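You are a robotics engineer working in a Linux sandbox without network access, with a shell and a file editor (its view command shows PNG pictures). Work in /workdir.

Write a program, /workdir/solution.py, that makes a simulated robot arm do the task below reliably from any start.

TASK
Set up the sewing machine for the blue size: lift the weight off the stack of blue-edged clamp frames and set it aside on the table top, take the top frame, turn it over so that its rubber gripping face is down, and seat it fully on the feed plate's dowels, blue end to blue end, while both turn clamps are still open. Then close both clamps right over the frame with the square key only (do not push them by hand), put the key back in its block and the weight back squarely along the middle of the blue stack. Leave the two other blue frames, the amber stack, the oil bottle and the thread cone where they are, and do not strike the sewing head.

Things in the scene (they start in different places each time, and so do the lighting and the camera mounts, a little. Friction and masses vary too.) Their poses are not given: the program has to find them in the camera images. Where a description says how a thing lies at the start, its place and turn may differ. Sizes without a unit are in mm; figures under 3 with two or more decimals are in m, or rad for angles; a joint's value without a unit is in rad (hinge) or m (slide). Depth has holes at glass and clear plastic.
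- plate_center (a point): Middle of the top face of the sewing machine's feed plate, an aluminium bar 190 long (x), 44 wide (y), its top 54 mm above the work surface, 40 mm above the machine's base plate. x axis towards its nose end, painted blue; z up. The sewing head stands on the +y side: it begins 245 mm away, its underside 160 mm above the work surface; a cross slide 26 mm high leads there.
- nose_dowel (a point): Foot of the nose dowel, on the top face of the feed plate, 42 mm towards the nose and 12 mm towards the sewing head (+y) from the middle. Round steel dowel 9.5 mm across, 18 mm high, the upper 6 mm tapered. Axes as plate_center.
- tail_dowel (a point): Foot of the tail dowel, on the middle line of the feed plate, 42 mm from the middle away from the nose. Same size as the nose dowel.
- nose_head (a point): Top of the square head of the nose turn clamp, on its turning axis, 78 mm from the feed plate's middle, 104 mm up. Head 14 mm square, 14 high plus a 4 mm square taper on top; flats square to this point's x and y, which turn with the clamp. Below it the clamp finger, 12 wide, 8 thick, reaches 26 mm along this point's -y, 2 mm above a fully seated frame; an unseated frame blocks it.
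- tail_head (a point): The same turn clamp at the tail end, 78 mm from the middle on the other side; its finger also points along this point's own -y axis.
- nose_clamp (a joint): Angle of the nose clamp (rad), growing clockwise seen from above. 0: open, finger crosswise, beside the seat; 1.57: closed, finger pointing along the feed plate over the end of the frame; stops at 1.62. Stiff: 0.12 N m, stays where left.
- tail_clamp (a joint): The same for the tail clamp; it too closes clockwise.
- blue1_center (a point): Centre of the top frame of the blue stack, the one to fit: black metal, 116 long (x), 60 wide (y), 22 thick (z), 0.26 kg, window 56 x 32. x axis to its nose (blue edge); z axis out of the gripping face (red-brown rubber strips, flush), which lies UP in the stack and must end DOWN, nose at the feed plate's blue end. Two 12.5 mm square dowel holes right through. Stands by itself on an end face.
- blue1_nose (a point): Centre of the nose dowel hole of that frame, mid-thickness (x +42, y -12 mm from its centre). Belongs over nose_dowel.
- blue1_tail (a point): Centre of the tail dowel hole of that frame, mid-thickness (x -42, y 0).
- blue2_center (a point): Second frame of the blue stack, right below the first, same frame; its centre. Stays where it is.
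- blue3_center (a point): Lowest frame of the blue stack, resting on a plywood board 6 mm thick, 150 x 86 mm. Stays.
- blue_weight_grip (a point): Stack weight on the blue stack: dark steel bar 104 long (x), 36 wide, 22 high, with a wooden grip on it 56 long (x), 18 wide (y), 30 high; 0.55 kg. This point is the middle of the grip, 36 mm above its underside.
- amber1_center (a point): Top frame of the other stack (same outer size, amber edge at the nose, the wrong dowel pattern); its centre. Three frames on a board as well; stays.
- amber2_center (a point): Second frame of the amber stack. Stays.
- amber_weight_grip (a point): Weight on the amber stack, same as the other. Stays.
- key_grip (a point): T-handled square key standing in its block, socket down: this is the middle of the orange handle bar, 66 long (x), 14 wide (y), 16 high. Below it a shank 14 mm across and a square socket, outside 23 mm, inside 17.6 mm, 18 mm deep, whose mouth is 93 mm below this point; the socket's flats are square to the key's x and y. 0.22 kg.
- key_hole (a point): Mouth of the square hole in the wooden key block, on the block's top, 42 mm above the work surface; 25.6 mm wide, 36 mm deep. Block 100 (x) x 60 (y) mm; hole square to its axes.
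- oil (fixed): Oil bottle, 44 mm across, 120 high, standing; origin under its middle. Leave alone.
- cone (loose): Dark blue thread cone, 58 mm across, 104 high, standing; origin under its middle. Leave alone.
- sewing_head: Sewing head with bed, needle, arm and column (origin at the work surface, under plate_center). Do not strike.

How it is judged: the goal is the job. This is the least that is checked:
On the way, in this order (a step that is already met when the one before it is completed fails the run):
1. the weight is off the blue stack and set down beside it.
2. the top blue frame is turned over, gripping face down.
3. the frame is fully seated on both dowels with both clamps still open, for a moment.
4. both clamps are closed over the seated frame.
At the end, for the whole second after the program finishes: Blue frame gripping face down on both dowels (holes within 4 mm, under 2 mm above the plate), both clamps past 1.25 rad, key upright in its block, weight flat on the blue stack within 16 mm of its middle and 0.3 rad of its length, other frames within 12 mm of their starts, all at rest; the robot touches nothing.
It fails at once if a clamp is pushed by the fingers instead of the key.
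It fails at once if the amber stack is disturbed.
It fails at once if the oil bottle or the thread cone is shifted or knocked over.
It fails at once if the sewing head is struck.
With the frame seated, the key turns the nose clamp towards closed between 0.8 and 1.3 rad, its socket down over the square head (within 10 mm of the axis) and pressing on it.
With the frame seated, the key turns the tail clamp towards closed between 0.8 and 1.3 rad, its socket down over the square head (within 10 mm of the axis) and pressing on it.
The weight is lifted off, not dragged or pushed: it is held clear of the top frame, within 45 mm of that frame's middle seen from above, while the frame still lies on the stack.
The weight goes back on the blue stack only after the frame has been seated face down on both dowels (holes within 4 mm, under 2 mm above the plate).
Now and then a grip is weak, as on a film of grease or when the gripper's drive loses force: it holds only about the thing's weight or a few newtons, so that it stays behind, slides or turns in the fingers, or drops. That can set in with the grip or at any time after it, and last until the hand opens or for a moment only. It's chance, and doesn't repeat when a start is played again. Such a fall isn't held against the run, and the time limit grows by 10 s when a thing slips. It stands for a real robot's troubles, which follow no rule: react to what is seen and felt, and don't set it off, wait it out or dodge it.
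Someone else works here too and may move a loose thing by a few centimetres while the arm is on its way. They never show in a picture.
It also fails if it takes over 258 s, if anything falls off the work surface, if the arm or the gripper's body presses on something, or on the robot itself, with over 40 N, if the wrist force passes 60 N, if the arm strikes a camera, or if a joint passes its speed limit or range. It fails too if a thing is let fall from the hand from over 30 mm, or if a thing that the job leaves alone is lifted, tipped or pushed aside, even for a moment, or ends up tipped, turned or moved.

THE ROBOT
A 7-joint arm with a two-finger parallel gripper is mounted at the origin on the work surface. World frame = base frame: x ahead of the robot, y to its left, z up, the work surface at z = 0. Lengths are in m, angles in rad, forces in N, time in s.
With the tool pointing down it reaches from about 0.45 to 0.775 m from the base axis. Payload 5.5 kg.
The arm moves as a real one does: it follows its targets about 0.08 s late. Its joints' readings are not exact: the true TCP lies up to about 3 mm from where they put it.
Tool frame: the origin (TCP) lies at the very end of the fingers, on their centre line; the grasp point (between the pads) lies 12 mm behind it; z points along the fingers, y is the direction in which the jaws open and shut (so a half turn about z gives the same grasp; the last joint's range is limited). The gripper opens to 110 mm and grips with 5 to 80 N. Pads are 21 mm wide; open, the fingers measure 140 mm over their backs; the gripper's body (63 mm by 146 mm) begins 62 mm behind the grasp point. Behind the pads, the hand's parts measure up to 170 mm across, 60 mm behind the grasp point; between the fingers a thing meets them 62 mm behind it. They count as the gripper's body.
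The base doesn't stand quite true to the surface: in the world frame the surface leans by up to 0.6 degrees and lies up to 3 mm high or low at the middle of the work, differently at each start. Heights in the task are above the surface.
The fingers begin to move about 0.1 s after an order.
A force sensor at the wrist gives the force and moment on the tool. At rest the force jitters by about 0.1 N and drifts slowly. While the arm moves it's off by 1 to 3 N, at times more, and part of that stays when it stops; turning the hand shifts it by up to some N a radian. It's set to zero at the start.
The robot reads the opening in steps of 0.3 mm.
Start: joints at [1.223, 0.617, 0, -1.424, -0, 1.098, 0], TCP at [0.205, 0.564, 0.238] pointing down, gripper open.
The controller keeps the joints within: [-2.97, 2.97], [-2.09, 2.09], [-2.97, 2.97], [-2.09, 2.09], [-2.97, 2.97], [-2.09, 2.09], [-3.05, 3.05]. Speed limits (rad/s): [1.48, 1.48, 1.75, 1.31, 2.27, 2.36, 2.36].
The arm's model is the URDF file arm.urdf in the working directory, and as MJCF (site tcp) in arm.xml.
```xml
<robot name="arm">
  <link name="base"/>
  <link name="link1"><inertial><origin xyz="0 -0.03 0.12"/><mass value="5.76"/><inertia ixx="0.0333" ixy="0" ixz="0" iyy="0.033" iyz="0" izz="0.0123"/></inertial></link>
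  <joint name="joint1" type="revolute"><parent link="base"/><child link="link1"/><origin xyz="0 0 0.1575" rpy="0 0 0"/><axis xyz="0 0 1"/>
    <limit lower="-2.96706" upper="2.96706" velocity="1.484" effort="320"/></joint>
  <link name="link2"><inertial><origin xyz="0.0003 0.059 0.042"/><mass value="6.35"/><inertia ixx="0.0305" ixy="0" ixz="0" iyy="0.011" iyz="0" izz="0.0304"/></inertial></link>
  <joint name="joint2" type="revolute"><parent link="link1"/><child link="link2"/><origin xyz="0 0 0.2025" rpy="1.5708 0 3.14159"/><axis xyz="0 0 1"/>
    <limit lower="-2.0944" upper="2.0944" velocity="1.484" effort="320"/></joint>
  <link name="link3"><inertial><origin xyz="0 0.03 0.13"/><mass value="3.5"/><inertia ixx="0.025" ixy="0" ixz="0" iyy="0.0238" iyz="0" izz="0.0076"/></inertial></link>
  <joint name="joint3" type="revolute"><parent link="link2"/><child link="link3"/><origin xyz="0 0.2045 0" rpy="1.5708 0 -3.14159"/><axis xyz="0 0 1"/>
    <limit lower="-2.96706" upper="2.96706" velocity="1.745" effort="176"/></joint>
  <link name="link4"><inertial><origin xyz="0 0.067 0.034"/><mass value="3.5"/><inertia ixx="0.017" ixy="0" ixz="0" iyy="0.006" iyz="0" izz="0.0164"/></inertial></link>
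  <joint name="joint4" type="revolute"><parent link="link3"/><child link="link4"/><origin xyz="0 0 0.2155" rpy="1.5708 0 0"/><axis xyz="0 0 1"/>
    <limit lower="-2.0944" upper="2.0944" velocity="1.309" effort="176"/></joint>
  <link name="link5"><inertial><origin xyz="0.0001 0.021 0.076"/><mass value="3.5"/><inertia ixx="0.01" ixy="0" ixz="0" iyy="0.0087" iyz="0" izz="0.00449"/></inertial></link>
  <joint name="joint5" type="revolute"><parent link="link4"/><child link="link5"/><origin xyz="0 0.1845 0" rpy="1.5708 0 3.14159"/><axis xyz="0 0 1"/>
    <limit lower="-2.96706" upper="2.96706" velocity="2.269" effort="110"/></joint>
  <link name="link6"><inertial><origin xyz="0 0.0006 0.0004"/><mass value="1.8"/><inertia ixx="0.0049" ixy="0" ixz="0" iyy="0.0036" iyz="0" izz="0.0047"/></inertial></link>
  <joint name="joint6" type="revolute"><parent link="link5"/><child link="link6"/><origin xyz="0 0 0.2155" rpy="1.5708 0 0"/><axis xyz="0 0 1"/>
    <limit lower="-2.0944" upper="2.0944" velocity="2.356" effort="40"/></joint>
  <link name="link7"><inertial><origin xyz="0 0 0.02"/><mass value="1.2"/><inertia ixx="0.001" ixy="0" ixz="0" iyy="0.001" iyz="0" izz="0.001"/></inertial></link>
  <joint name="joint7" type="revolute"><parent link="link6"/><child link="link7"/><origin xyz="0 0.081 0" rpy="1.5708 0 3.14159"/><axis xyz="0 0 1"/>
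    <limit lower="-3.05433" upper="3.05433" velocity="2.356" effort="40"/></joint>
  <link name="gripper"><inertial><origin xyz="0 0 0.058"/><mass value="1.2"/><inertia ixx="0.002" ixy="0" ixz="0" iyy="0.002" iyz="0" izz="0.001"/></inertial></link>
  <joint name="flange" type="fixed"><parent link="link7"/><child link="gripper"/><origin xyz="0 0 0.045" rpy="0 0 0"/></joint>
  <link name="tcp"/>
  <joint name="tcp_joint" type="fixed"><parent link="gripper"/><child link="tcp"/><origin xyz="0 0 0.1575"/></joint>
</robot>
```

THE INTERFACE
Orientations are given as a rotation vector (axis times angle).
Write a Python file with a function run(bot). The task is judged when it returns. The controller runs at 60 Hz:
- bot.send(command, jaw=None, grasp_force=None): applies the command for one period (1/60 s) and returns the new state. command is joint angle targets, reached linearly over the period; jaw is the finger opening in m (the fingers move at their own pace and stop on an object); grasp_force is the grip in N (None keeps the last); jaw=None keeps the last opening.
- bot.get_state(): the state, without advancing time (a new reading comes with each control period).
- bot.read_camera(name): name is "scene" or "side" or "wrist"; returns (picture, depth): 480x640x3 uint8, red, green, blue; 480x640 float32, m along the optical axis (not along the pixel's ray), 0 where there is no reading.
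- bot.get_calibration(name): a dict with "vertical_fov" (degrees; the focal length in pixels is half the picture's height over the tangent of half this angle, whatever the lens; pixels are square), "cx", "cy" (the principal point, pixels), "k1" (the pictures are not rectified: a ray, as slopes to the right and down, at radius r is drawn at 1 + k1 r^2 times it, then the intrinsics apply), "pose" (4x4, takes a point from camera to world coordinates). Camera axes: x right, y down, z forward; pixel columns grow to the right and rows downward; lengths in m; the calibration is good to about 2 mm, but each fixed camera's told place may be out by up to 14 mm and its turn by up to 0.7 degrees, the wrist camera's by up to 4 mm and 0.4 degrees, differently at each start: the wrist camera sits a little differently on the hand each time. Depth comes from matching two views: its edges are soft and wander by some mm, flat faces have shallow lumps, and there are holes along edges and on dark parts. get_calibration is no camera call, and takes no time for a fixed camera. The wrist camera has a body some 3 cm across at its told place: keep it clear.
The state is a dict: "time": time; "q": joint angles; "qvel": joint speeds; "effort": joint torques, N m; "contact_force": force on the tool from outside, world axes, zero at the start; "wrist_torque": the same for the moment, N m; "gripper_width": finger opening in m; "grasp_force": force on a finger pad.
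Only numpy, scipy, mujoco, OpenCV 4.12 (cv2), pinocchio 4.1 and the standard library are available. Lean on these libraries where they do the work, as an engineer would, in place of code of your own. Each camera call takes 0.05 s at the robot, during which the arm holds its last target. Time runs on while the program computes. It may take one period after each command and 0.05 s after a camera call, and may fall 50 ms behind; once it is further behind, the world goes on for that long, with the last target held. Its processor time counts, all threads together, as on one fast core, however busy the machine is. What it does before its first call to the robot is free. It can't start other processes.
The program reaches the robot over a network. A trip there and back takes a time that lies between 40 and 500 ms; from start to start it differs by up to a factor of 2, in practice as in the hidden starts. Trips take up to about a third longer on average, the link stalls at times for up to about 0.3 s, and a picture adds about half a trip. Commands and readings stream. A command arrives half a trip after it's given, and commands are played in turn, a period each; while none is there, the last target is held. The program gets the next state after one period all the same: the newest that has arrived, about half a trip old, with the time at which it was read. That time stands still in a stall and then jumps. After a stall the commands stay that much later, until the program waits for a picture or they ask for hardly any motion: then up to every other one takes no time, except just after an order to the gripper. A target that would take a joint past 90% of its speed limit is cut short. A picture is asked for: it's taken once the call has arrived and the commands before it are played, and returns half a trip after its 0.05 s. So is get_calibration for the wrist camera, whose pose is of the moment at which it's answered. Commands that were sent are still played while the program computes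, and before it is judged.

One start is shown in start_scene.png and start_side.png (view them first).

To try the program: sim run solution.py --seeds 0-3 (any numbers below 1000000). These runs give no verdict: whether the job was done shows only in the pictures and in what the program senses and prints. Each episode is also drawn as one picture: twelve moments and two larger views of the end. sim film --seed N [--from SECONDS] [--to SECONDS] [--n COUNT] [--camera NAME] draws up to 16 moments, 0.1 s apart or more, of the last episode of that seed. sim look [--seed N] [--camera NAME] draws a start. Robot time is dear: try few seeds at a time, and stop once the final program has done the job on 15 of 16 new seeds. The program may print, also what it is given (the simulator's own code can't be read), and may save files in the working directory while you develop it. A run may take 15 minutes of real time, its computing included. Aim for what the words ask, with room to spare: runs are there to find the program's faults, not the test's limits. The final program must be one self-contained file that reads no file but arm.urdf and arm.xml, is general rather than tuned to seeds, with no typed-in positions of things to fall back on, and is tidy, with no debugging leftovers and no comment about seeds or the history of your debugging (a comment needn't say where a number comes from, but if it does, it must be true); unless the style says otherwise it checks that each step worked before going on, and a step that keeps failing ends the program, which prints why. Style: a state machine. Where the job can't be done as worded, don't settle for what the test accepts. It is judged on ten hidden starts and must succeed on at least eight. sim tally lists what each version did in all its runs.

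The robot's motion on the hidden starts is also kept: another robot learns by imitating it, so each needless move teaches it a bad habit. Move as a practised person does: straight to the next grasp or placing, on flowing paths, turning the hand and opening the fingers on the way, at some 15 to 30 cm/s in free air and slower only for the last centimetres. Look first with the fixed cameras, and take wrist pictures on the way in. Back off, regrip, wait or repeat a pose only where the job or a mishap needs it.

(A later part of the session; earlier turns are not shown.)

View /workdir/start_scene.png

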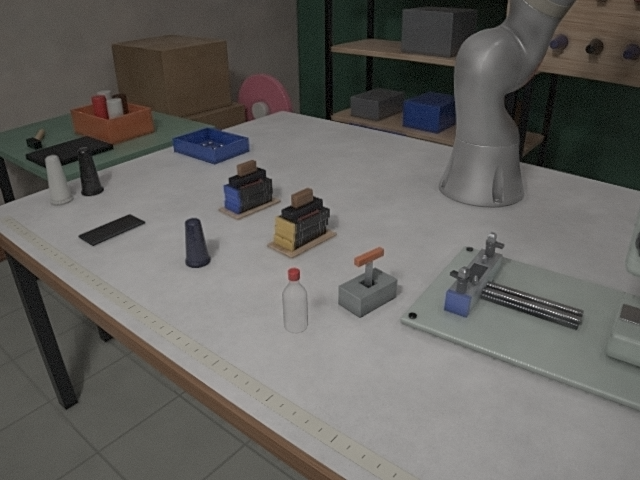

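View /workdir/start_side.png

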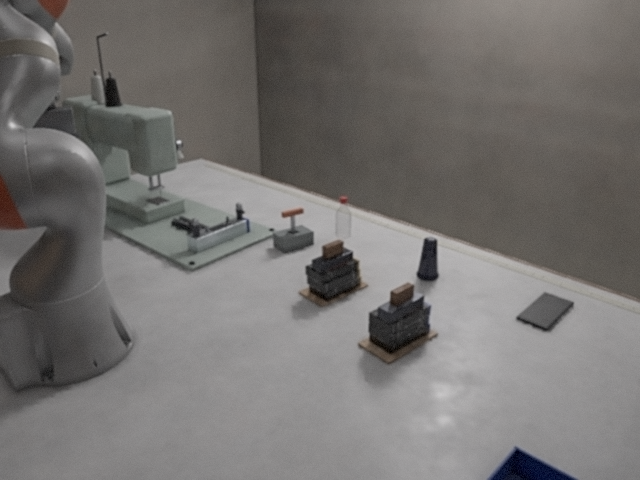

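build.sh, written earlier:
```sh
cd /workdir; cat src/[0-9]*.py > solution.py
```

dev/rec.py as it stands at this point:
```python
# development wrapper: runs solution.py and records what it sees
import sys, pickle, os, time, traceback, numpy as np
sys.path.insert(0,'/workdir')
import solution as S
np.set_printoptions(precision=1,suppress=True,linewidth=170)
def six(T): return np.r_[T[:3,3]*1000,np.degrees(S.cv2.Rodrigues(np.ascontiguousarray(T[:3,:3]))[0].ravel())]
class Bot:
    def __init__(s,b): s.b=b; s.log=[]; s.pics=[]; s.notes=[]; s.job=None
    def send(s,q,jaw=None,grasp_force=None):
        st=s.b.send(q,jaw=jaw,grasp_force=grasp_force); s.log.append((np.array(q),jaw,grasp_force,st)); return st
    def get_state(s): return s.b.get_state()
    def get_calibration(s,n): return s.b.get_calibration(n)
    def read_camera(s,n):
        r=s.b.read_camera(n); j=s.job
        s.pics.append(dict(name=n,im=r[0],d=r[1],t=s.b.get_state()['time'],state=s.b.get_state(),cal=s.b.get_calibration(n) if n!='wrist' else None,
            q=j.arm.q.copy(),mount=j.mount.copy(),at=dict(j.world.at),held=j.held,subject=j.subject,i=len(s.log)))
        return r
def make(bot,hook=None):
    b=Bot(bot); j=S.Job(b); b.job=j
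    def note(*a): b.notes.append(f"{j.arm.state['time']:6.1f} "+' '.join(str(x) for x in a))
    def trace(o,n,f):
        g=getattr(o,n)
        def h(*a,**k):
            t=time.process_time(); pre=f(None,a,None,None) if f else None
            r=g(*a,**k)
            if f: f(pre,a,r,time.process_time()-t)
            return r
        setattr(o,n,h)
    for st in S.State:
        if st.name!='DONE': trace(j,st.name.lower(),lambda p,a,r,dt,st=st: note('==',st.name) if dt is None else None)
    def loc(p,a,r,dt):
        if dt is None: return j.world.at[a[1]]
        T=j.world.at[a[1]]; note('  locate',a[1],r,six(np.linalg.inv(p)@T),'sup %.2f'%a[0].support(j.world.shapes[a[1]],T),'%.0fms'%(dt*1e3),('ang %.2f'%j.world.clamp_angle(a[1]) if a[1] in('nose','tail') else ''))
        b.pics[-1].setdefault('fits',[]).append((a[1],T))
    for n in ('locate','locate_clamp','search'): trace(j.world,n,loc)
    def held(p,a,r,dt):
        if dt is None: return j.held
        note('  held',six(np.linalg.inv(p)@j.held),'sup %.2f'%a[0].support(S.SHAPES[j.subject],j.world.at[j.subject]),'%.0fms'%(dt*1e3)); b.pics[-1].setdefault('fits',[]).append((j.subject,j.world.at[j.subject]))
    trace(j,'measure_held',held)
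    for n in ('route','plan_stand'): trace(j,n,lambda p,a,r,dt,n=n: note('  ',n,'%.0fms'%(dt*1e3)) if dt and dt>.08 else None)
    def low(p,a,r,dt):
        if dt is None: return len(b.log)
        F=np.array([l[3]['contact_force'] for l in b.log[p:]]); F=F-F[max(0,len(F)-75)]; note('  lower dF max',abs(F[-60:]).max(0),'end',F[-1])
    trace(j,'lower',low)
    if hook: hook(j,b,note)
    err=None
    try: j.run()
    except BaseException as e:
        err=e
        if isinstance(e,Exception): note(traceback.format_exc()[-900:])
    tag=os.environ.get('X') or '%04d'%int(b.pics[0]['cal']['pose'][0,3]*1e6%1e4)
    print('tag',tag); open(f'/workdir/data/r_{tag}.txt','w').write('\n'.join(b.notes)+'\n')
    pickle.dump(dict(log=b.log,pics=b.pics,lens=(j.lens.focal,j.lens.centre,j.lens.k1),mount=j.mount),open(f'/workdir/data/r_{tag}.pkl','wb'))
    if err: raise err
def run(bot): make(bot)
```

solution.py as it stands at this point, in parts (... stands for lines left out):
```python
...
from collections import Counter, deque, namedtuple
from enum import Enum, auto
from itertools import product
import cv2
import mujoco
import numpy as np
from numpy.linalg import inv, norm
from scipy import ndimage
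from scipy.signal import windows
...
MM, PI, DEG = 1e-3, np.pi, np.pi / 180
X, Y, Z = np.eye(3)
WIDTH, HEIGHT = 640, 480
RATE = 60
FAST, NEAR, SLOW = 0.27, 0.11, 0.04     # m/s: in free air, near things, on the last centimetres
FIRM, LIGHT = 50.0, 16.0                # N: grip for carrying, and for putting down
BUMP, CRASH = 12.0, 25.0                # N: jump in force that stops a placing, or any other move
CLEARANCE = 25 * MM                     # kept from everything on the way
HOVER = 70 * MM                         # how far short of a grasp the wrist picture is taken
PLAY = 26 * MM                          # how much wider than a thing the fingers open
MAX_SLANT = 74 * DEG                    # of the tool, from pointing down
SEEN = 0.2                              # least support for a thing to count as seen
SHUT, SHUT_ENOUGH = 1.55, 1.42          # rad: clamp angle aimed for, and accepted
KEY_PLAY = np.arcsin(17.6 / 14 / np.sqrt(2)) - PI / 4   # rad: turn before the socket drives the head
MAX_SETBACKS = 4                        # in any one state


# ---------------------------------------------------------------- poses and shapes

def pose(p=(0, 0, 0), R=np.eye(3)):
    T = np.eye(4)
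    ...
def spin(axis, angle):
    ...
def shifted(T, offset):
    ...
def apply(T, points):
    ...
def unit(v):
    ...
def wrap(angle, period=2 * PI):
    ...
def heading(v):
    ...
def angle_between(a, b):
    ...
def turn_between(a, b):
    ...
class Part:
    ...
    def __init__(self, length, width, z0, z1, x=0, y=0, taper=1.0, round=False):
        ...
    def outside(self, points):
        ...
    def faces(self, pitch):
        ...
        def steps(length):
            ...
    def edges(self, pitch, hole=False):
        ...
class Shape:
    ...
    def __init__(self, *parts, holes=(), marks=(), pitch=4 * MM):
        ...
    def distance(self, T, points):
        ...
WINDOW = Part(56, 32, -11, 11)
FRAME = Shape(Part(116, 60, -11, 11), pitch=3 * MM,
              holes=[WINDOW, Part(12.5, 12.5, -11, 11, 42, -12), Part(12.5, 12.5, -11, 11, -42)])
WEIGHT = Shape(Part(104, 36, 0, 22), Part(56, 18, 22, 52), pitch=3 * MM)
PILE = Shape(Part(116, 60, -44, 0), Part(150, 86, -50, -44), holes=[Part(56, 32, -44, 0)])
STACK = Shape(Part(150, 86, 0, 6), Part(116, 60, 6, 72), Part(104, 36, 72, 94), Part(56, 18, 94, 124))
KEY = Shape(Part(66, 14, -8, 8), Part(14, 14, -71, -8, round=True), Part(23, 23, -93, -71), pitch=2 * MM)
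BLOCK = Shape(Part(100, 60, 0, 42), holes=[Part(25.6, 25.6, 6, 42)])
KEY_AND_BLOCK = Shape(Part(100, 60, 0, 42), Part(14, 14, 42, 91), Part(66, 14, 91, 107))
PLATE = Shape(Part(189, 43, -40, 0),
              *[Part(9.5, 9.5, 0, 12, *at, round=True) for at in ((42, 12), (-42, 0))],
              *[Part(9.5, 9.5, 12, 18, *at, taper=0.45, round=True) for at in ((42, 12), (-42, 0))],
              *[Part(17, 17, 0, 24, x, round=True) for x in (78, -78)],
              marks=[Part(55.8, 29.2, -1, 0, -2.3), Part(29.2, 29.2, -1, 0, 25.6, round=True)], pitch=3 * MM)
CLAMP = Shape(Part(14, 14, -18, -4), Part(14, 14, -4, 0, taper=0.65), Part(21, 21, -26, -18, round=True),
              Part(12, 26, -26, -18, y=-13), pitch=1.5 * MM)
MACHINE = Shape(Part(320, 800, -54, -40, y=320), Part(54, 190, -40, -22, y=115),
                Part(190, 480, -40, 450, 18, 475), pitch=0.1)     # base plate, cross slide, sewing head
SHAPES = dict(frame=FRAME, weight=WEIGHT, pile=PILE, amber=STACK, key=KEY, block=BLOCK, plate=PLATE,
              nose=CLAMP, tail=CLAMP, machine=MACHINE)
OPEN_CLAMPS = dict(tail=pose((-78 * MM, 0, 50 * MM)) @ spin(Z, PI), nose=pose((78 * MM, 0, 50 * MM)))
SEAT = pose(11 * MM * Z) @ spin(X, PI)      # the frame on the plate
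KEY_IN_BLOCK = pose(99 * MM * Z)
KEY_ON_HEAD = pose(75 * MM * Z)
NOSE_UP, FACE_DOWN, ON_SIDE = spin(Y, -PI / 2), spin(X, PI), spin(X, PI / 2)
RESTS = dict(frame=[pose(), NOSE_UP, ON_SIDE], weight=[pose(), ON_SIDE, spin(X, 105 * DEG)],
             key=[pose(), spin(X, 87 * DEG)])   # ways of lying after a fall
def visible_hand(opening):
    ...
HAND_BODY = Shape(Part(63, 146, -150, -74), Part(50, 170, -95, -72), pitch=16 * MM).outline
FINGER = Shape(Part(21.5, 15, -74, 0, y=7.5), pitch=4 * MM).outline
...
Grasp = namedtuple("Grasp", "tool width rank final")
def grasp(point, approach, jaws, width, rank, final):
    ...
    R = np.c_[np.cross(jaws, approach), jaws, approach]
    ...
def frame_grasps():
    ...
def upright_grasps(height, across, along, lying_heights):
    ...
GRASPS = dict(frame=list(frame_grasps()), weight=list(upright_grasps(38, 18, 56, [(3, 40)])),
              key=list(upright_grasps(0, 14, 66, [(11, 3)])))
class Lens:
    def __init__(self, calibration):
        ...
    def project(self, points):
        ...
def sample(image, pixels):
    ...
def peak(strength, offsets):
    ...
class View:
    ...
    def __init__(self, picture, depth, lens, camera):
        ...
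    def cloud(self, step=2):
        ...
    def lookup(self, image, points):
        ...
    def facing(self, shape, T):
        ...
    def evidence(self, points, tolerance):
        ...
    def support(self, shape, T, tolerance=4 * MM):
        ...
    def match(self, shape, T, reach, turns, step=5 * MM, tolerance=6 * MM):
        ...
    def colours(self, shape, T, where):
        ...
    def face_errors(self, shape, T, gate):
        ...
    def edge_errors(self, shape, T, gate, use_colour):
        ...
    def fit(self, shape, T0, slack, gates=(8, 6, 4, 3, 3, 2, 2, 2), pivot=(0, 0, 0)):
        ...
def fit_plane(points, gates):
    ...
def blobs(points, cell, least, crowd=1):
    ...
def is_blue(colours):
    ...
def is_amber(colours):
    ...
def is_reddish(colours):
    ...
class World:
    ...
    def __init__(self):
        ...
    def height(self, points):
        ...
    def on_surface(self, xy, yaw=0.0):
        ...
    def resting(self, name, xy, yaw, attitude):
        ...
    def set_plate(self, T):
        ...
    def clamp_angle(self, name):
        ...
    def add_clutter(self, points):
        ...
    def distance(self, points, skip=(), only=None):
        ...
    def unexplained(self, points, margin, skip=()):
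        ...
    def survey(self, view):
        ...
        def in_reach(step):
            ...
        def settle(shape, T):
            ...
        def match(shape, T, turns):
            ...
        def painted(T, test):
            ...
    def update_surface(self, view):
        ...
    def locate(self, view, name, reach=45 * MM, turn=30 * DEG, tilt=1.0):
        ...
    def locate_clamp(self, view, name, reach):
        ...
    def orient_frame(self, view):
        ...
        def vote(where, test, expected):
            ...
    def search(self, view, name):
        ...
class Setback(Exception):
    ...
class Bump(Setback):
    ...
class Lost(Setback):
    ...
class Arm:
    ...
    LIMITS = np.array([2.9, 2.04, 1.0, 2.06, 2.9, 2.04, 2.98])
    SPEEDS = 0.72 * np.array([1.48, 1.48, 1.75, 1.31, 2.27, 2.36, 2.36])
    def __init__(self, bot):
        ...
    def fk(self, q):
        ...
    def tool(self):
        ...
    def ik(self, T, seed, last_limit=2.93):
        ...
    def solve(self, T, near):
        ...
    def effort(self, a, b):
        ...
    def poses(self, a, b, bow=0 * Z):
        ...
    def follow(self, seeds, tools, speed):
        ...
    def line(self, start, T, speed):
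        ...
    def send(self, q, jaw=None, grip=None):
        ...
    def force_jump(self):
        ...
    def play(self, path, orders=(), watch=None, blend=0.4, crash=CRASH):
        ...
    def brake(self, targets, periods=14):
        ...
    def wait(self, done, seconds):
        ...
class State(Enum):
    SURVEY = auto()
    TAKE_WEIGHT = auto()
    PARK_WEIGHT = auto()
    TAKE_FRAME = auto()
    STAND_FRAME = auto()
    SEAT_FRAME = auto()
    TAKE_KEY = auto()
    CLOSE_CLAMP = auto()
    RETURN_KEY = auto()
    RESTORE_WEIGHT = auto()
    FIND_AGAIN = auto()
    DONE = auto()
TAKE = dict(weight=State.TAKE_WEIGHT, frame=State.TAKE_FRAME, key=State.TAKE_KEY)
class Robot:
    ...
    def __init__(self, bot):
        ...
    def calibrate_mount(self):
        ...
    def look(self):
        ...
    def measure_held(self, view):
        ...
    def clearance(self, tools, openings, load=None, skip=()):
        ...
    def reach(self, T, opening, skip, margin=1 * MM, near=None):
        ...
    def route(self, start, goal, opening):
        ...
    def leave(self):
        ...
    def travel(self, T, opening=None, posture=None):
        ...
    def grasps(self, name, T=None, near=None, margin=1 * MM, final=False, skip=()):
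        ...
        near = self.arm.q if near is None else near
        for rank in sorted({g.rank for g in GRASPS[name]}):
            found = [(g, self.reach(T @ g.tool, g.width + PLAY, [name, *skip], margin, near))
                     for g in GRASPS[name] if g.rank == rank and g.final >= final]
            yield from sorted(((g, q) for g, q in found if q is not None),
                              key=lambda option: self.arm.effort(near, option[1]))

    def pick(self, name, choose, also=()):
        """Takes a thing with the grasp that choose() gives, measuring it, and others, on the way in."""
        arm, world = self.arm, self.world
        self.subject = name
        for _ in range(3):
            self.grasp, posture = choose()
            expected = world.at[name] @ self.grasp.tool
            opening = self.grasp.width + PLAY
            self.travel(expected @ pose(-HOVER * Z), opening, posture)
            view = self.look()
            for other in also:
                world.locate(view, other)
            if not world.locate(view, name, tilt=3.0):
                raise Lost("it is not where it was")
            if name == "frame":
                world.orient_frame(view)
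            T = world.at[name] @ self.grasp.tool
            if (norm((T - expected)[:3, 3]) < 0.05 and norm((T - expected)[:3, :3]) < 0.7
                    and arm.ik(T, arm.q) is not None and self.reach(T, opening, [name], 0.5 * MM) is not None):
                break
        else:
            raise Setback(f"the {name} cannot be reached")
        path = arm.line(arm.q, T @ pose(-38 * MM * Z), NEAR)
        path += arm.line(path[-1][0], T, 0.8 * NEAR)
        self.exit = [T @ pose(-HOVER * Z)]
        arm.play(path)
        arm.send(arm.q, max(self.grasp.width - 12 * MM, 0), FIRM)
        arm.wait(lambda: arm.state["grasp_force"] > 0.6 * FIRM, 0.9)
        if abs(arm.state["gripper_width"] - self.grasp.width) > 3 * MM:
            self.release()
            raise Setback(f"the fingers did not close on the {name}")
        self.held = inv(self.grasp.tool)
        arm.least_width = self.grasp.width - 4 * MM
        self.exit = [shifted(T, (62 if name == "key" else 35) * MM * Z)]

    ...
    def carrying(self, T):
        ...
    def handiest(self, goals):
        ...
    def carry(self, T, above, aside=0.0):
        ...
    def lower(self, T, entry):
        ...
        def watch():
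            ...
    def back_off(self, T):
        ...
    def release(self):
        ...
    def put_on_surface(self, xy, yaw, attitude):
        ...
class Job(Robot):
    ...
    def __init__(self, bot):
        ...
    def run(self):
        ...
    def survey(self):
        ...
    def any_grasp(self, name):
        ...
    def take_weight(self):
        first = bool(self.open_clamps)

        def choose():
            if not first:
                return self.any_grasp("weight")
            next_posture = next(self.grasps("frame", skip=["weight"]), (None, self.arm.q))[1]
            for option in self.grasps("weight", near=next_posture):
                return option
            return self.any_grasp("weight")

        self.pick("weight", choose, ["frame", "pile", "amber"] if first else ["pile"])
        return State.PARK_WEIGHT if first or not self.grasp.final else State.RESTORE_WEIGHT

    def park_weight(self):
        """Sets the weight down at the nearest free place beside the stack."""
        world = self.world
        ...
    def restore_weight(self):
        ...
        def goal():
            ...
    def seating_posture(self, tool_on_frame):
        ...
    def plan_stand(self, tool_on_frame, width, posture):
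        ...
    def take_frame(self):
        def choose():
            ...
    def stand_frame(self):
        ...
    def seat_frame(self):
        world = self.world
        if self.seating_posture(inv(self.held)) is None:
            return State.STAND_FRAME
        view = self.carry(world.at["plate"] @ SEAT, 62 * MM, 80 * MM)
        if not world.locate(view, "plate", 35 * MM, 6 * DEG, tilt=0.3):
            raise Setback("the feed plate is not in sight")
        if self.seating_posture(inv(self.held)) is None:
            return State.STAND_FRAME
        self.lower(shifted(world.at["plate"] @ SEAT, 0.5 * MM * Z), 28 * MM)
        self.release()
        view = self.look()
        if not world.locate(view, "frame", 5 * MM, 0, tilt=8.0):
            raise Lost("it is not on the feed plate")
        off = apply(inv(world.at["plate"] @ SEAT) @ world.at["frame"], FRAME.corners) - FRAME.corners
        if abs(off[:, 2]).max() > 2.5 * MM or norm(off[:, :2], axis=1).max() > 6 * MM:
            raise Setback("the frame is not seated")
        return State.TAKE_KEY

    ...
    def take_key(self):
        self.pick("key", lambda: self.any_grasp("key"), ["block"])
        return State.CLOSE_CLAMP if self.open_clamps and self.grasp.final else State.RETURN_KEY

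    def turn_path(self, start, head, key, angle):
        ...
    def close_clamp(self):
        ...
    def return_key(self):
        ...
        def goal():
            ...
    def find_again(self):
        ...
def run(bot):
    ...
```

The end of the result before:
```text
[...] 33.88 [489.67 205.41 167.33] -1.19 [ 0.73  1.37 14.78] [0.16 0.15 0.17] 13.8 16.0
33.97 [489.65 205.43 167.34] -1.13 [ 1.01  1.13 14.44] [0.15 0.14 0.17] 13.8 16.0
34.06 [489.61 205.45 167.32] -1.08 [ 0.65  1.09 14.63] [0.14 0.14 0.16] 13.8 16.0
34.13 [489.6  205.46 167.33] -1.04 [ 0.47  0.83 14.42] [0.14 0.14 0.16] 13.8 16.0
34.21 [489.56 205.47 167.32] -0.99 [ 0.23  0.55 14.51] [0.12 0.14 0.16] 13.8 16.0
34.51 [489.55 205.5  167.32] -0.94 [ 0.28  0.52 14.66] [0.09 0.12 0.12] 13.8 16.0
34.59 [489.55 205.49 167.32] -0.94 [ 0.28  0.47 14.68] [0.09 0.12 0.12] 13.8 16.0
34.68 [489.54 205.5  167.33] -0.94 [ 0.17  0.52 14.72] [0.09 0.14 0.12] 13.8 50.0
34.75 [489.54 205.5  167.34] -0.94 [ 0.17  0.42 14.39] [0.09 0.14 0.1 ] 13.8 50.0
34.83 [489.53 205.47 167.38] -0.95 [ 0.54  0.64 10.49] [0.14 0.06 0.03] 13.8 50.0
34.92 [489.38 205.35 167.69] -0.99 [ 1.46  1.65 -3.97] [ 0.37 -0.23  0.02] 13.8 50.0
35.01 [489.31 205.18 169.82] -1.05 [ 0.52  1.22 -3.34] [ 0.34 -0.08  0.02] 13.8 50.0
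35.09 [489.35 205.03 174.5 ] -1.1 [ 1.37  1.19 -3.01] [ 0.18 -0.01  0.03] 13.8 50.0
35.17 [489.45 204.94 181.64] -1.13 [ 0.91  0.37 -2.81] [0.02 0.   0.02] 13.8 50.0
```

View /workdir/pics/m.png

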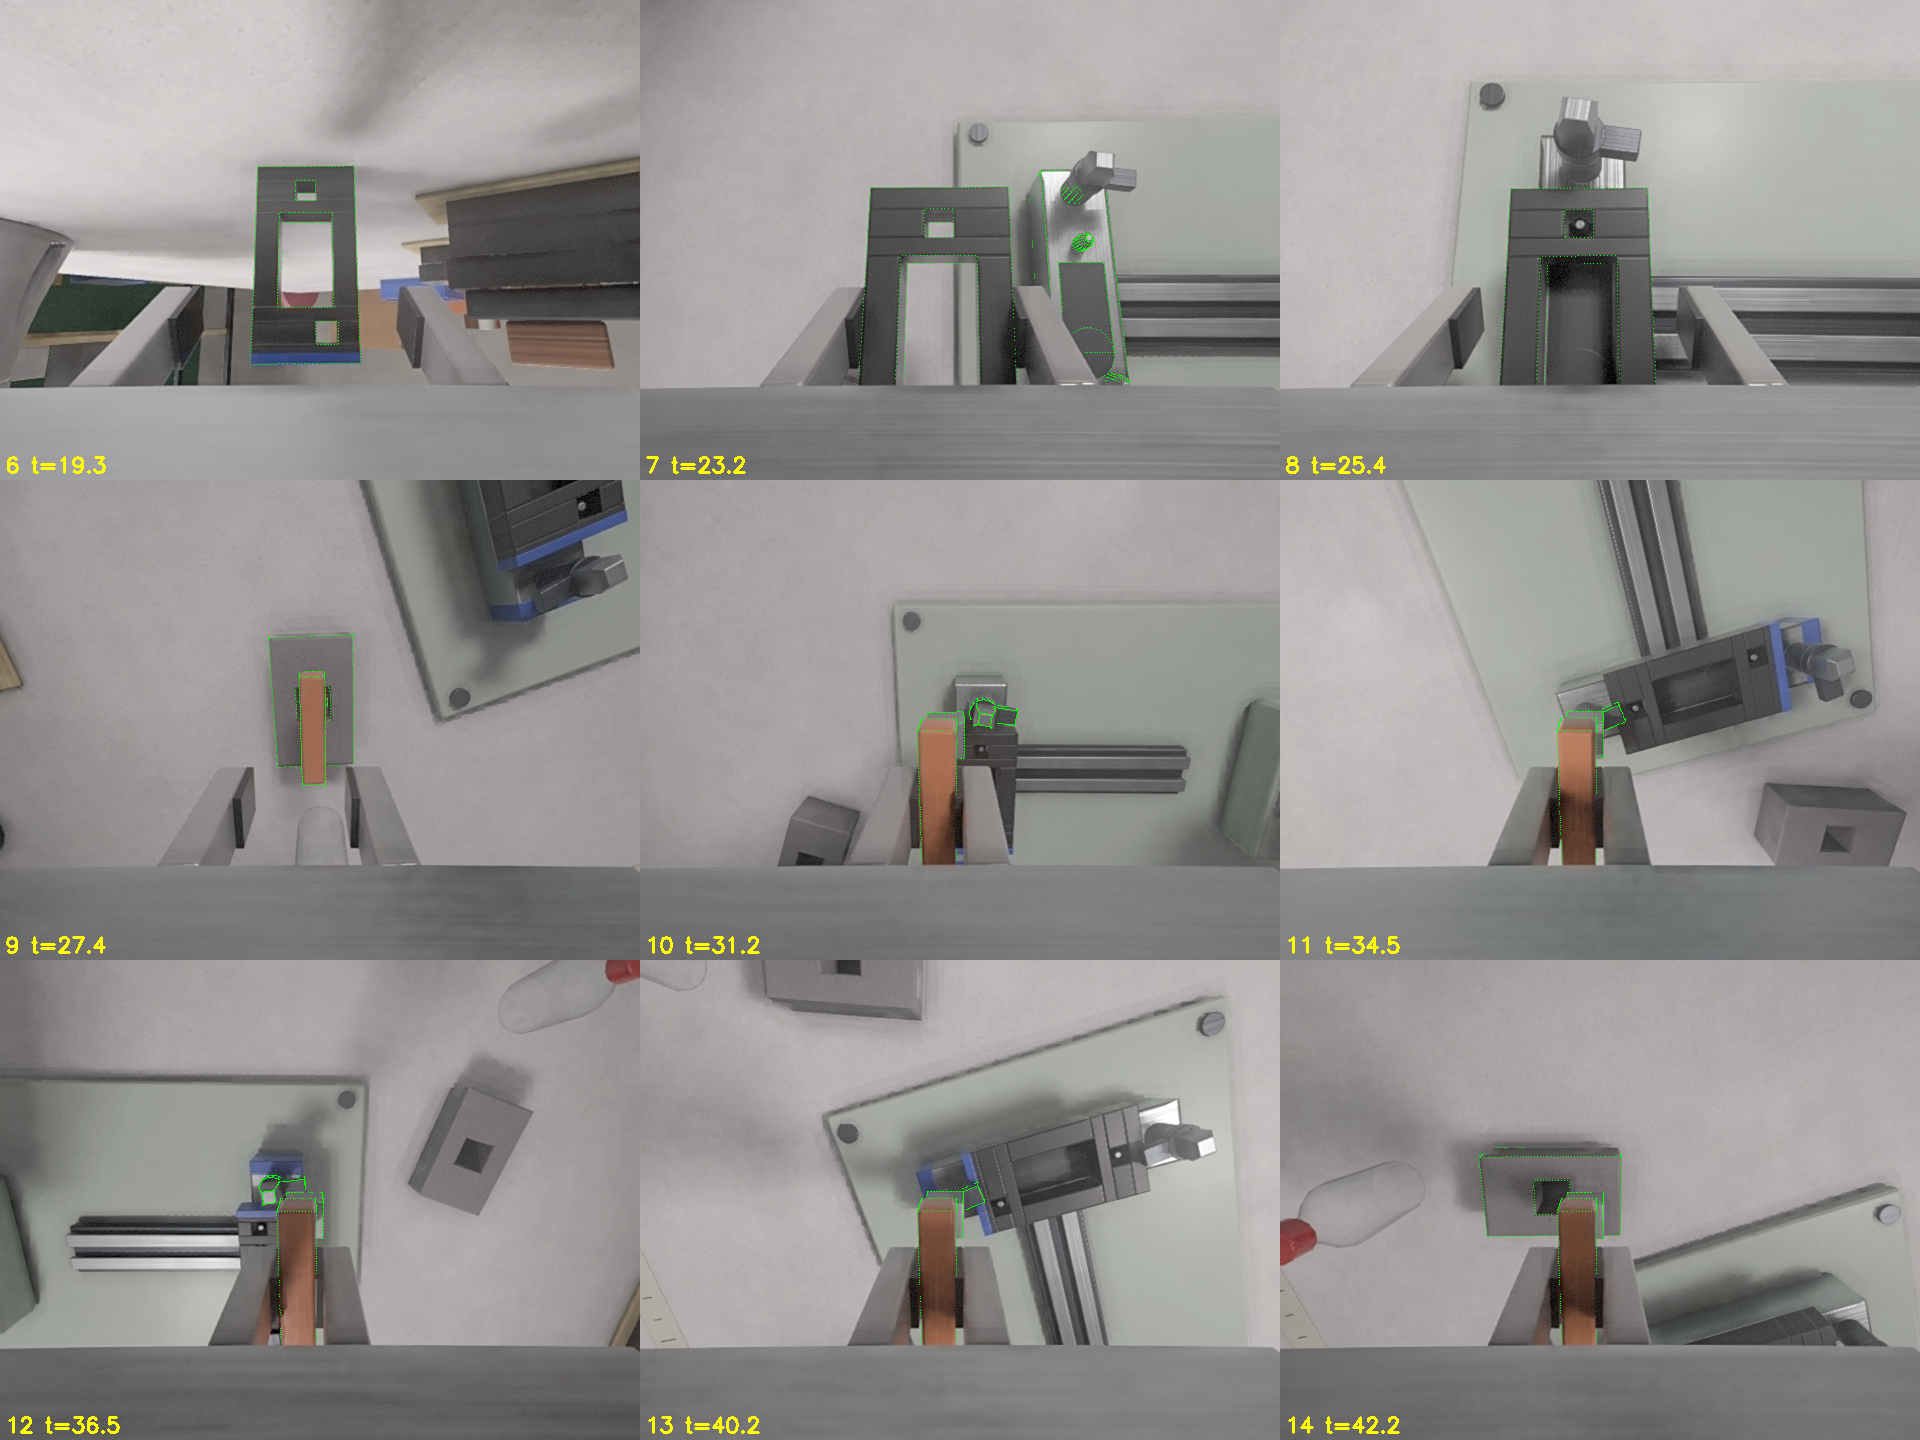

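```bash
cd /workdir; python3 - <<'E'
exec(open('/workdir/dev/ed.py').read())
sub('00','KEY_PLAY = np.arcsin(17.6 / 14 / np.sqrt(2)) - PI / 4   # rad: turn before the socket drives the head','KEY_PLAY = 0.41                         # rad: turn lost in the socket and the fingers')
sub('60','abs(off[:, 2]).max() > 2.5 * MM','-off[:, 2].min() > 2.5 * MM')
sub('60','''    def pick(self, name, choose, also=()):
        """Takes a thing with the grasp that choose() gives, measuring it, and others, on the way in."""''','''    def pick(self, name, choose, notice=None):
        """Takes a thing with the grasp that choose() gives, measuring it on the way in; notice() gets that view too."""''')
sub('60','''            for other in also:
                world.locate(view, other)
''','''            if notice:
                notice(view)
''')
sub('60','''        self.pick("weight", choose, ["frame", "pile", "amber"] if first else ["pile"])''','''        def notice(view):
            if not first:
                world.locate(view, "pile")
            elif world.locate(view, "frame"):
                world.at["pile"] = world.at["frame"] @ pose(-11 * MM * Z)
                world.locate(view, "amber")

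        self.pick("weight", choose, notice)''')
sub('60','        first = bool(self.open_clamps)\n','        world, first = self.world, bool(self.open_clamps)\n')
sub('60','''self.any_grasp("key"), ["block"])''','''self.any_grasp("key"), lambda view: self.world.locate(view, "block"))''')
s=open('/workdir/dev/rec.py').read()
s=s.replace("'sup %.2f'%a[0].support(j.world.shapes[a[1]],T)","'on %.2f thr %.2f'%a[0].evidence(a[0].facing(j.world.shapes[a[1]],T)[0],.004)")
s=s.replace("'sup %.2f'%a[0].support(S.SHAPES[j.subject],j.world.at[j.subject])","'on %.2f thr %.2f'%a[0].evidence(a[0].facing(S.SHAPES[j.subject],j.world.at[j.subject])[0],.004)")
s=s.replace("if dt is None: return j.world.at[a[1]]\n        T=j.world.at[a[1]];","if dt is None: return j.world.at.get(a[1],np.eye(4))\n        T=j.world.at.get(a[1],np.eye(4));")
s=s.replace("    tag=os.environ","""    G=None; run=[]
    for q,jw,g,st in b.log:
        if g: G=g
        w=st['gripper_width']
        if jw is not None: J=jw
        if G and w>J+.006 and st['grasp_force']<.7*min(G,16) or G==50 and w>J+.006 and 17<st['grasp_force']<35: run.append((round(st['time'],1),round(st['grasp_force'])))
    b.notes.append('low grip: '+str(sorted(dict(run).items())))
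    tag=os.environ""")
open('/workdir/dev/rec.py','w').write(s)
E
bash dev/build.sh; rm data/r_*; sim run dev/rec.py --seeds 2-5; tail -n 100 data/r_*.txt
```

```text
seed 2: ran (60.58 s, 1.23 s of it while the program computed)
  peaks (forces smoothed over 0.04 s; joint_speed as a share of its limit): {'wrist_N': 14.79, 'joint_speed': 0.72}
  printed:
    8.0 s, PARK_WEIGHT: it slipped out of the fingers
    The frame is seated and clamped; key and weight are back.
    tag 2767
seed 3: ran (39.78 s, 1.03 s of it while the program computed)
  peaks (forces smoothed over 0.04 s; joint_speed as a share of its limit): {'wrist_N': 29.49, 'joint_speed': 0.72}
  printed:
    18.6 s, STAND_FRAME: the frame met something on its way down
    18.7 s, STAND_FRAME: something is in the way
    38.2 s, CLOSE_CLAMP: something is in the way
    38.2 s, CLOSE_CLAMP: something is in the way
    38.2 s, CLOSE_CLAMP: something is in the way
    38.2 s, CLOSE_CLAMP: something is in the way
    38.2 s, CLOSE_CLAMP: something is in the way
    Giving up: CLOSE_CLAMP keeps failing.
    tag 9568
seed 4: ran (11.45 s, 0.86 s of it while the program computed)
  peaks (forces smoothed over 0.04 s; joint_speed as a share of its limit): {'wrist_N': 7.17, 'joint_speed': 0.53}
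  printed:
    9.8 s, TAKE_FRAME: a pose is out of reach
    9.8 s, TAKE_FRAME: a pose is out of reach
    9.8 s, TAKE_FRAME: a pose is out of reach
    9.8 s, TAKE_FRAME: a pose is out of reach
    9.8 s, TAKE_FRAME: a pose is out of reach
    Giving up: TAKE_FRAME keeps failing.
    tag 6024
seed 5: ran (58.87 s, 1.28 s of it while the program computed)
  peaks (forces smoothed over 0.04 s; joint_speed as a share of its limit): {'wrist_N': 9.03, 'joint_speed': 0.72}
  printed:
    7.6 s, PARK_WEIGHT: it slipped out of the fingers
    The frame is seated and clamped; key and weight are back.
    tag 7366
seed 2 drawn, picture: /workdir/pics/film_17_2.png
seed 3 drawn, picture: /workdir/pics/film_17_3.png
seed 4 drawn, picture: /workdir/pics/film_17_4.png
seed 5 drawn, picture: /workdir/pics/film_17_5.png
4 run
==> data/r_2767.txt <==
   0.0 == SURVEY
   0.0 == TAKE_WEIGHT
   5.2   locate frame True [ 6.4  7.9 -0.8  0.1 -0.1  1. ] on 0.47 thr 0.01 44ms 
   5.2   locate amber True [ 7.6  5.8 -2.7 -1.5  0.1 -0.9] on 0.52 thr 0.01 54ms 
   5.2   locate weight True [ 9.   1.  -1.5 -2.6  0.5 -5.1] on 0.65 thr 0.17 45ms 
   7.1 == PARK_WEIGHT
   8.0 == FIND_AGAIN
   8.4   locate weight True [-0.1 -5.9  0.4  3.7 -1.1  0.8] on 0.48 thr 0.00 24ms 
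   8.4 == TAKE_WEIGHT
   9.5   locate frame True [ 0.   0.5  0.  -0.1 -0.1  0.2] on 0.45 thr 0.01 64ms 
   9.5   locate amber True [-0.6 -0.5 -0.3 -0.8  0.2  0.2] on 0.50 thr 0.00 68ms 
   9.5   locate weight True [-0.3  0.8 -0.8 -0.7  0.9 -0.2] on 0.74 thr 0.08 48ms 
  11.4 == PARK_WEIGHT
  12.8   held [ 1.5  0.1  0.3 -0.1 -0.6 -0. ] on 0.57 thr 0.00 12ms
  13.9   lower dF max [0.6 1.2 1.8] end [ 0.1 -0.2 -0.9]
  14.1 == TAKE_FRAME
  16.0   locate frame True [-0.4  0.5 -0.6  0.5 -0.  -0.2] on 0.98 thr 0.00 68ms 
  17.8 == STAND_FRAME
  20.2   held [-1.2  0.  -6.4  0.   1.  -0. ] on 0.62 thr 0.00 20ms
  21.5   lower dF max [0.9 1.1 2.2] end [ 0.2  0.1 -0.4]
  21.8 == TAKE_FRAME
  24.3   locate frame True [-0.6 -0.9 -1.9 -0.  -0.6 -0.2] on 0.92 thr 0.03 72ms 
  26.0 == SEAT_FRAME
  28.4   held [ 0.5  0.   0.5 -0.  -0.5 -0. ] on 0.61 thr 0.00 26ms
  28.4   locate plate True [ 6.1  5.2  2.2  0.1 -0.2  1.2] on 0.40 thr 0.00 40ms 
  30.4   lower dF max [1.3 4.3 1.3] end [ 0.4  2.  -1.3]
  30.9   locate frame True [-0.   0.1  1.5  0.8 -0.2 -0.1] on 0.62 thr 0.00 24ms 
  30.9 == TAKE_KEY
  33.1   locate block True [ 8.2  7.8  1.8  0.2 -0.   0.3] on 0.80 thr 0.01 64ms 
  33.1   locate key True [ 8.8  7.2  1.6 -0.4  0.2  2.1] on 0.37 thr 0.08 72ms 
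  34.9 == CLOSE_CLAMP
  36.9   held [-0.6  0.3 -0.1  0.3 -0.1 -0.1] on 0.47 thr 0.06 24ms
  36.9   locate tail True [ 0.3 -0.8  0.3 -0.1 -0.1 -7.8] on 0.75 thr 0.17 32ms ang 0.14
  38.4   lower dF max [0.6 2.3 1.7] end [ 0.2 -0.1  0.1]
  40.3   held [ 0.3 -0.2 -0.1  0.1  0.1  0. ] on 0.50 thr 0.03 24ms
  40.6   locate tail True [ -0.   -0.   -0.5   0.    0.2 -81.9] on 0.28 thr 0.03 14ms ang 1.57
  40.6 == CLOSE_CLAMP
  42.4   held [-0.2  0.1 -0.1  0.1 -0.3  0. ] on 0.47 thr 0.05 20ms
  42.4   locate nose True [ 1.3 -0.7 -0.4  0.2  0.1  3.4] on 0.77 thr 0.13 28ms ang -0.06
  43.8   lower dF max [0.8 2.  1. ] end [ 0.3  0.4 -0.5]
  45.9   held [ 0.3 -0.1 -0.1  0.1  0.6  0. ] on 0.52 thr 0.02 24ms
  46.2   locate nose True [ -0.   -0.1  -0.2  -0.   -0.2 -92. ] on 0.23 thr 0.02 16ms ang 1.55
  46.2 == RETURN_KEY
  48.0   held [ 0.4 -0.2  0.1 -0.2 -0.  -0. ] on 0.51 thr 0.01 16ms
  48.0   locate block True [ 0.4 -0.   0.1  0.  -0.   0. ] on 0.81 thr 0.00 40ms 
  49.9   lower dF max [1.3 1.3 0.7] end [ 0.6 -1.  -0.6]
  50.2   locate key True [ 1.1  0.8 -1.5  1.1  0.7  0.3] on 0.39 thr 0.02 28ms 
  50.2 == TAKE_WEIGHT
  53.4   locate pile True [ 0.4 -3.7 -0.4  0.1  0.1  0.1] on 0.59 thr 0.02 88ms 
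  53.4   locate weight True [-1.7 -0.6 -1.1 -0.6  0.6 -0.1] on 0.78 thr 0.05 80ms 
  55.1 == RESTORE_WEIGHT
  56.4   held [ 1.9  0.2  0.4  0.  -0.8 -0. ] on 0.54 thr 0.00 12ms
  56.4   locate pile True [ 0.7  0.4  0.6 -0.  -0.1 -0.4] on 0.46 thr 0.01 48ms 
  57.7   lower dF max [1.4 2.6 1.4] end [ 0.   0.  -0.5]
  58.0   locate weight True [-0.3 -0.  -1.1 -0.1 -0.   0.1] on 0.68 thr 0.00 16ms 
low grip: [(6.8, 0), (6.9, 0), (7.0, 0), (7.1, 31), (7.3, 21), (7.4, 10), (7.5, 10), (7.6, 10), (7.7, 10), (7.8, 1), (11.1, 0), (11.2, 0), (11.3, 0), (17.4, 0), (17.5, 0), (17.6, 0), (17.7, 0), (17.8, 0), (25.7, 0), (25.8, 0), (25.9, 0), (26.0, 0), (32.0, 0), (32.1, 0), (32.2, 0), (32.3, 0), (34.5, 0), (34.6, 0), (34.7, 0), (34.8, 0), (34.9, 0), (54.9, 0), (55.0, 0), (55.1, 0)]

==> data/r_6024.txt <==
   0.0 == SURVEY
   0.0 == TAKE_WEIGHT
   5.1   locate frame True [ 0.1  2.8  4.1 -0.2  0.1  0.4] on 0.48 thr 0.00 72ms 
   5.1   locate amber True [-0.1  5.   2.7  0.7 -0.2 -1.3] on 0.70 thr 0.05 80ms 
   5.1   locate weight True [-4.8 -1.9  3.7 -1.6  0.7 -6.5] on 0.65 thr 0.19 76ms 
   7.0 == PARK_WEIGHT
   8.4   held [ 1.4 -0.5  0.2  0.  -1.3  0.3] on 0.49 thr 0.01 24ms
   9.5   lower dF max [1.  0.7 2.3] end [ 0.2  0.1 -0. ]
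   9.8 == TAKE_FRAME
   9.8    plan_stand 132ms
   9.8 == TAKE_FRAME
   9.8    plan_stand 127ms
   9.8 == TAKE_FRAME
   9.8    plan_stand 120ms
   9.8 == TAKE_FRAME
   9.8    plan_stand 88ms
   9.8 == TAKE_FRAME
   9.8    plan_stand 86ms
low grip: [(6.7, 0), (6.8, 0), (6.9, 24)]

==> data/r_7366.txt <==
   0.0 == SURVEY
   0.0 == TAKE_WEIGHT
   4.7   locate frame True [-12.1  10.5  -0.2   0.2   0.1   0. ] on 0.49 thr 0.01 68ms 
   4.7   locate amber True [-6.4 12.  -2.6  0.9 -0.5 -0.2] on 0.62 thr 0.01 80ms 
   4.7   locate weight True [-8.9  4.4 -0.6 -0.7  0.2  1.6] on 0.74 thr 0.04 64ms 
   6.6 == PARK_WEIGHT
   7.6 == FIND_AGAIN
   8.0   locate weight True [ 1.5  0.5  0.  -1.3  0.3 -0.6] on 0.53 thr 0.05 20ms 
   8.0 == TAKE_WEIGHT
   9.0   locate frame True [-0.3 -0.   0.1  0.4  0.2  0.3] on 0.48 thr 0.01 68ms 
   9.0   locate amber True [ 0.3 -0.1  0.2  0.  -0.1  0.3] on 0.63 thr 0.02 88ms 
   9.0   locate weight True [-2.  -1.2  0.3  0.3  0.   1.4] on 0.72 thr 0.11 76ms 
  10.9 == PARK_WEIGHT
  12.4   held [ 2.7  0.2 -0.2  0.  -1.1 -0.1] on 0.48 thr 0.00 20ms
  13.5   lower dF max [0.4 1.4 2.3] end [ 0.1 -0.2 -0.4]
  13.8 == TAKE_FRAME
  15.5   locate frame True [-0.2  0.2 -0.8 -0.3 -0.4 -0.2] on 0.99 thr 0.01 72ms 
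  17.3 == STAND_FRAME
  19.6   held [-0.2 -0.  -0.1  0.   0.   0. ] on 0.55 thr 0.01 16ms
  20.7   lower dF max [0.5 0.8 1.7] end [-0.  -0.3 -0.8]
  21.0 == TAKE_FRAME
  23.4   locate frame True [-1.1 -0.6 -2.3  0.4 -0.4 -0.4] on 0.93 thr 0.02 80ms 
  25.2 == SEAT_FRAME
  27.4   held [-1.4 -0.1  0.3 -0.  -3.6  0. ] on 0.60 thr 0.00 24ms
  27.4   locate plate True [-8.  10.5  3.   0.1 -0.2 -0.2] on 0.46 thr 0.00 24ms 
  29.5   lower dF max [2.2 3.8 1.2] end [-0.8  1.9 -0.7]
  29.8   locate frame True [ 0.   0.2  1.5  0.6 -0.2 -0. ] on 0.62 thr 0.00 24ms 
  29.8 == TAKE_KEY
  31.9   locate block True [-9.9  7.8  2.8  0.3  0.1 -0.1] on 0.80 thr 0.01 64ms 
  31.9   locate key True [-10.5   6.8   2.4  -1.6   0.1  -0.2] on 0.60 thr 0.08 72ms 
  33.7 == CLOSE_CLAMP
  35.8   held [-0.2  0.2  0.1  0.7 -0.4  0.2] on 0.37 thr 0.07 140ms
  35.8   locate tail True [ 0.7 -0.3  0.5 -0.2 -0.2  2.9] on 0.75 thr 0.19 28ms ang -0.05
  37.5   lower dF max [1.1 3.1 1.4] end [-0.1 -0.2  0. ]
  39.5   held [ 0.6 -0.2 -0.3  0.   0.7  0.1] on 0.42 thr 0.03 28ms
  39.9   locate tail True [  0.   -0.   -0.5   0.    0.2 -90.1] on 0.23 thr 0.03 8ms ang 1.52
  39.9 == CLOSE_CLAMP
  41.6   held [-0.4 -0.   0.1 -0.3 -1.  -0.2] on 0.38 thr 0.04 152ms
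  41.6   locate nose True [ 1.2 -0.1 -0.3  0.1  0.1 -4.5] on 0.65 thr 0.14 28ms ang 0.08
  43.2   lower dF max [1.  2.3 1. ] end [ 0.3 -0.1 -0.3]
  45.2   held [ 0.1  0.  -0.1  0.1  0.5  0.1] on 0.41 thr 0.02 24ms
  45.4   locate nose True [  0.   -0.   -0.3  -0.1  -0.3 -84.1] on 0.22 thr 0.03 20ms ang 1.55
  45.4 == RETURN_KEY
  47.1   held [-0.  -0.1  0.  -0.3 -0.4 -0.1] on 0.38 thr 0.03 12ms
  47.1   locate block True [ 0.4  0.1  0.4  0.  -0.1  0.2] on 0.80 thr 0.00 52ms 
  49.1   lower dF max [2.6 1.3 1.5] end [ 2.  -0.6 -1. ]
  49.5   locate key True [ 0.   0.2 -1.9 -0.5 -0.3 -0.2] on 0.34 thr 0.03 16ms 
  49.5 == TAKE_WEIGHT
  51.4   locate pile True [ 1.4 -0.6  0.1 -0.1 -0.3 -0.8] on 0.70 thr 0.02 52ms 
  51.4   locate weight True [-1.8 -0.9 -0.9 -0.7  0.4 -0.1] on 0.78 thr 0.05 48ms 
  53.2 == RESTORE_WEIGHT
  54.3   held [ 1.7 -0.   0.3 -0.1 -1.   0.1] on 0.49 thr 0.00 12ms
  54.3   locate pile True [ 0.1 -0.4  0.4 -0.2  0.1 -0.1] on 0.40 thr 0.02 48ms 
  55.8   lower dF max [0.9 2.6 1.2] end [ 0.3 -0.4 -0.1]
  56.2   locate weight True [-0.5 -0.5 -1.6 -0.6  0.1 -0.3] on 0.60 thr 0.00 16ms 
low grip: [(6.3, 0), (6.4, 0), (6.5, 0), (6.6, 7), (7.0, 29), (7.1, 28), (7.2, 28), (7.3, 0), (10.6, 0), (10.7, 0), (10.8, 0), (17.0, 0), (17.1, 0), (17.2, 0), (17.3, 0), (24.8, 0), (24.9, 0), (25.0, 0), (25.1, 0), (30.8, 0), (30.9, 0), (31.0, 0), (31.1, 0), (31.2, 0), (33.4, 0), (33.5, 0), (33.6, 0), (33.7, 3), (52.9, 0), (53.0, 0), (53.1, 1)]

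==> data/r_9568.txt <==
   0.0 == SURVEY
   0.0 == TAKE_WEIGHT
   0.0    route 275ms
   5.9   locate frame True [ 5.9 -3.  -3.1  0.  -0.6  2.7] on 0.44 thr 0.01 52ms 
   5.9   locate amber True [ 4.4 -3.3 -3.4  0.6 -0.3 -0.3] on 0.34 thr 0.01 80ms 
   5.9   locate weight True [ 1.7 -2.1 -3.6 -0.5 -0.5 -2.5] on 0.76 thr 0.06 72ms 
   7.8 == PARK_WEIGHT
   9.2   held [ 1.5  0.   0.4 -0.  -0.6  0. ] on 0.56 thr 0.00 20ms
  10.4   lower dF max [0.6 0.7 2.5] end [-0.1 -0.  -0.4]
  10.7 == TAKE_FRAME
  10.7    plan_stand 100ms
  12.6   locate frame True [-0.8  0.3 -0.3  0.1 -0.3  0.2] on 0.99 thr 0.01 84ms 
  14.5 == STAND_FRAME
  16.8   held [-0.2  0.  -0.  -0.   0.2 -0. ] on 0.58 thr 0.00 16ms
  18.6 == STAND_FRAME
  18.7 == STAND_FRAME
  19.3   held [-2.4  0.   0.7 -0.   0.5 -0. ] on 0.60 thr 0.00 20ms
  20.4   lower dF max [0.8 0.5 2.2] end [-0.2  0.  -0.2]
  20.7 == TAKE_FRAME
  23.2   locate frame True [-0.7 -0.7 -1.3  0.3 -0.5 -0.2] on 0.95 thr 0.02 72ms 
  24.9 == SEAT_FRAME
  27.3   held [ 0.3  0.   0.5 -0.1 -0.4  0.1] on 0.59 thr 0.01 20ms
  27.3   locate plate True [ 3.2  2.  -3.1 -0.1 -0.2  0.3] on 0.35 thr 0.00 32ms 
  29.1   lower dF max [0.8 4.2 1.6] end [-0.1  0.5 -0.5]
  29.5   locate frame True [-0.1  0.2  1.2  0.3  0.3 -0. ] on 0.61 thr 0.00 20ms 
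  29.5 == TAKE_KEY
  32.2   locate block True [ 7.  -0.2 -3.3 -0.  -0.7 -0.3] on 0.79 thr 0.01 67ms 
  32.2   locate key True [ 5.3 -0.1 -3.6 -0.6 -0.8  0.4] on 0.43 thr 0.06 52ms 
  34.1 == CLOSE_CLAMP
  36.3   held [-1.1  0.   0.4  0.3 -0.6 -0.1] on 0.44 thr 0.07 24ms
  36.3   locate tail True [ -0.1  -0.4  -0.7  -0.1  -0.  -12.7] on 0.82 thr 0.09 28ms ang 0.22
  37.9   lower dF max [3.9 0.6 2. ] end [0.3 0.  0. ]
  38.2 == CLOSE_CLAMP
  38.2 == CLOSE_CLAMP
  38.2 == CLOSE_CLAMP
  38.2 == CLOSE_CLAMP
low grip: [(7.4, 0), (7.5, 0), (7.6, 0), (7.7, 0), (7.8, 1), (14.1, 0), (14.2, 0), (14.3, 0), (14.4, 0), (24.6, 0), (24.7, 0), (24.8, 0), (24.9, 0), (30.5, 0), (30.6, 0), (30.7, 0), (30.8, 0), (30.9, 0), (33.7, 0), (33.8, 0), (33.9, 0), (34.0, 0), (34.1, 1)]
```

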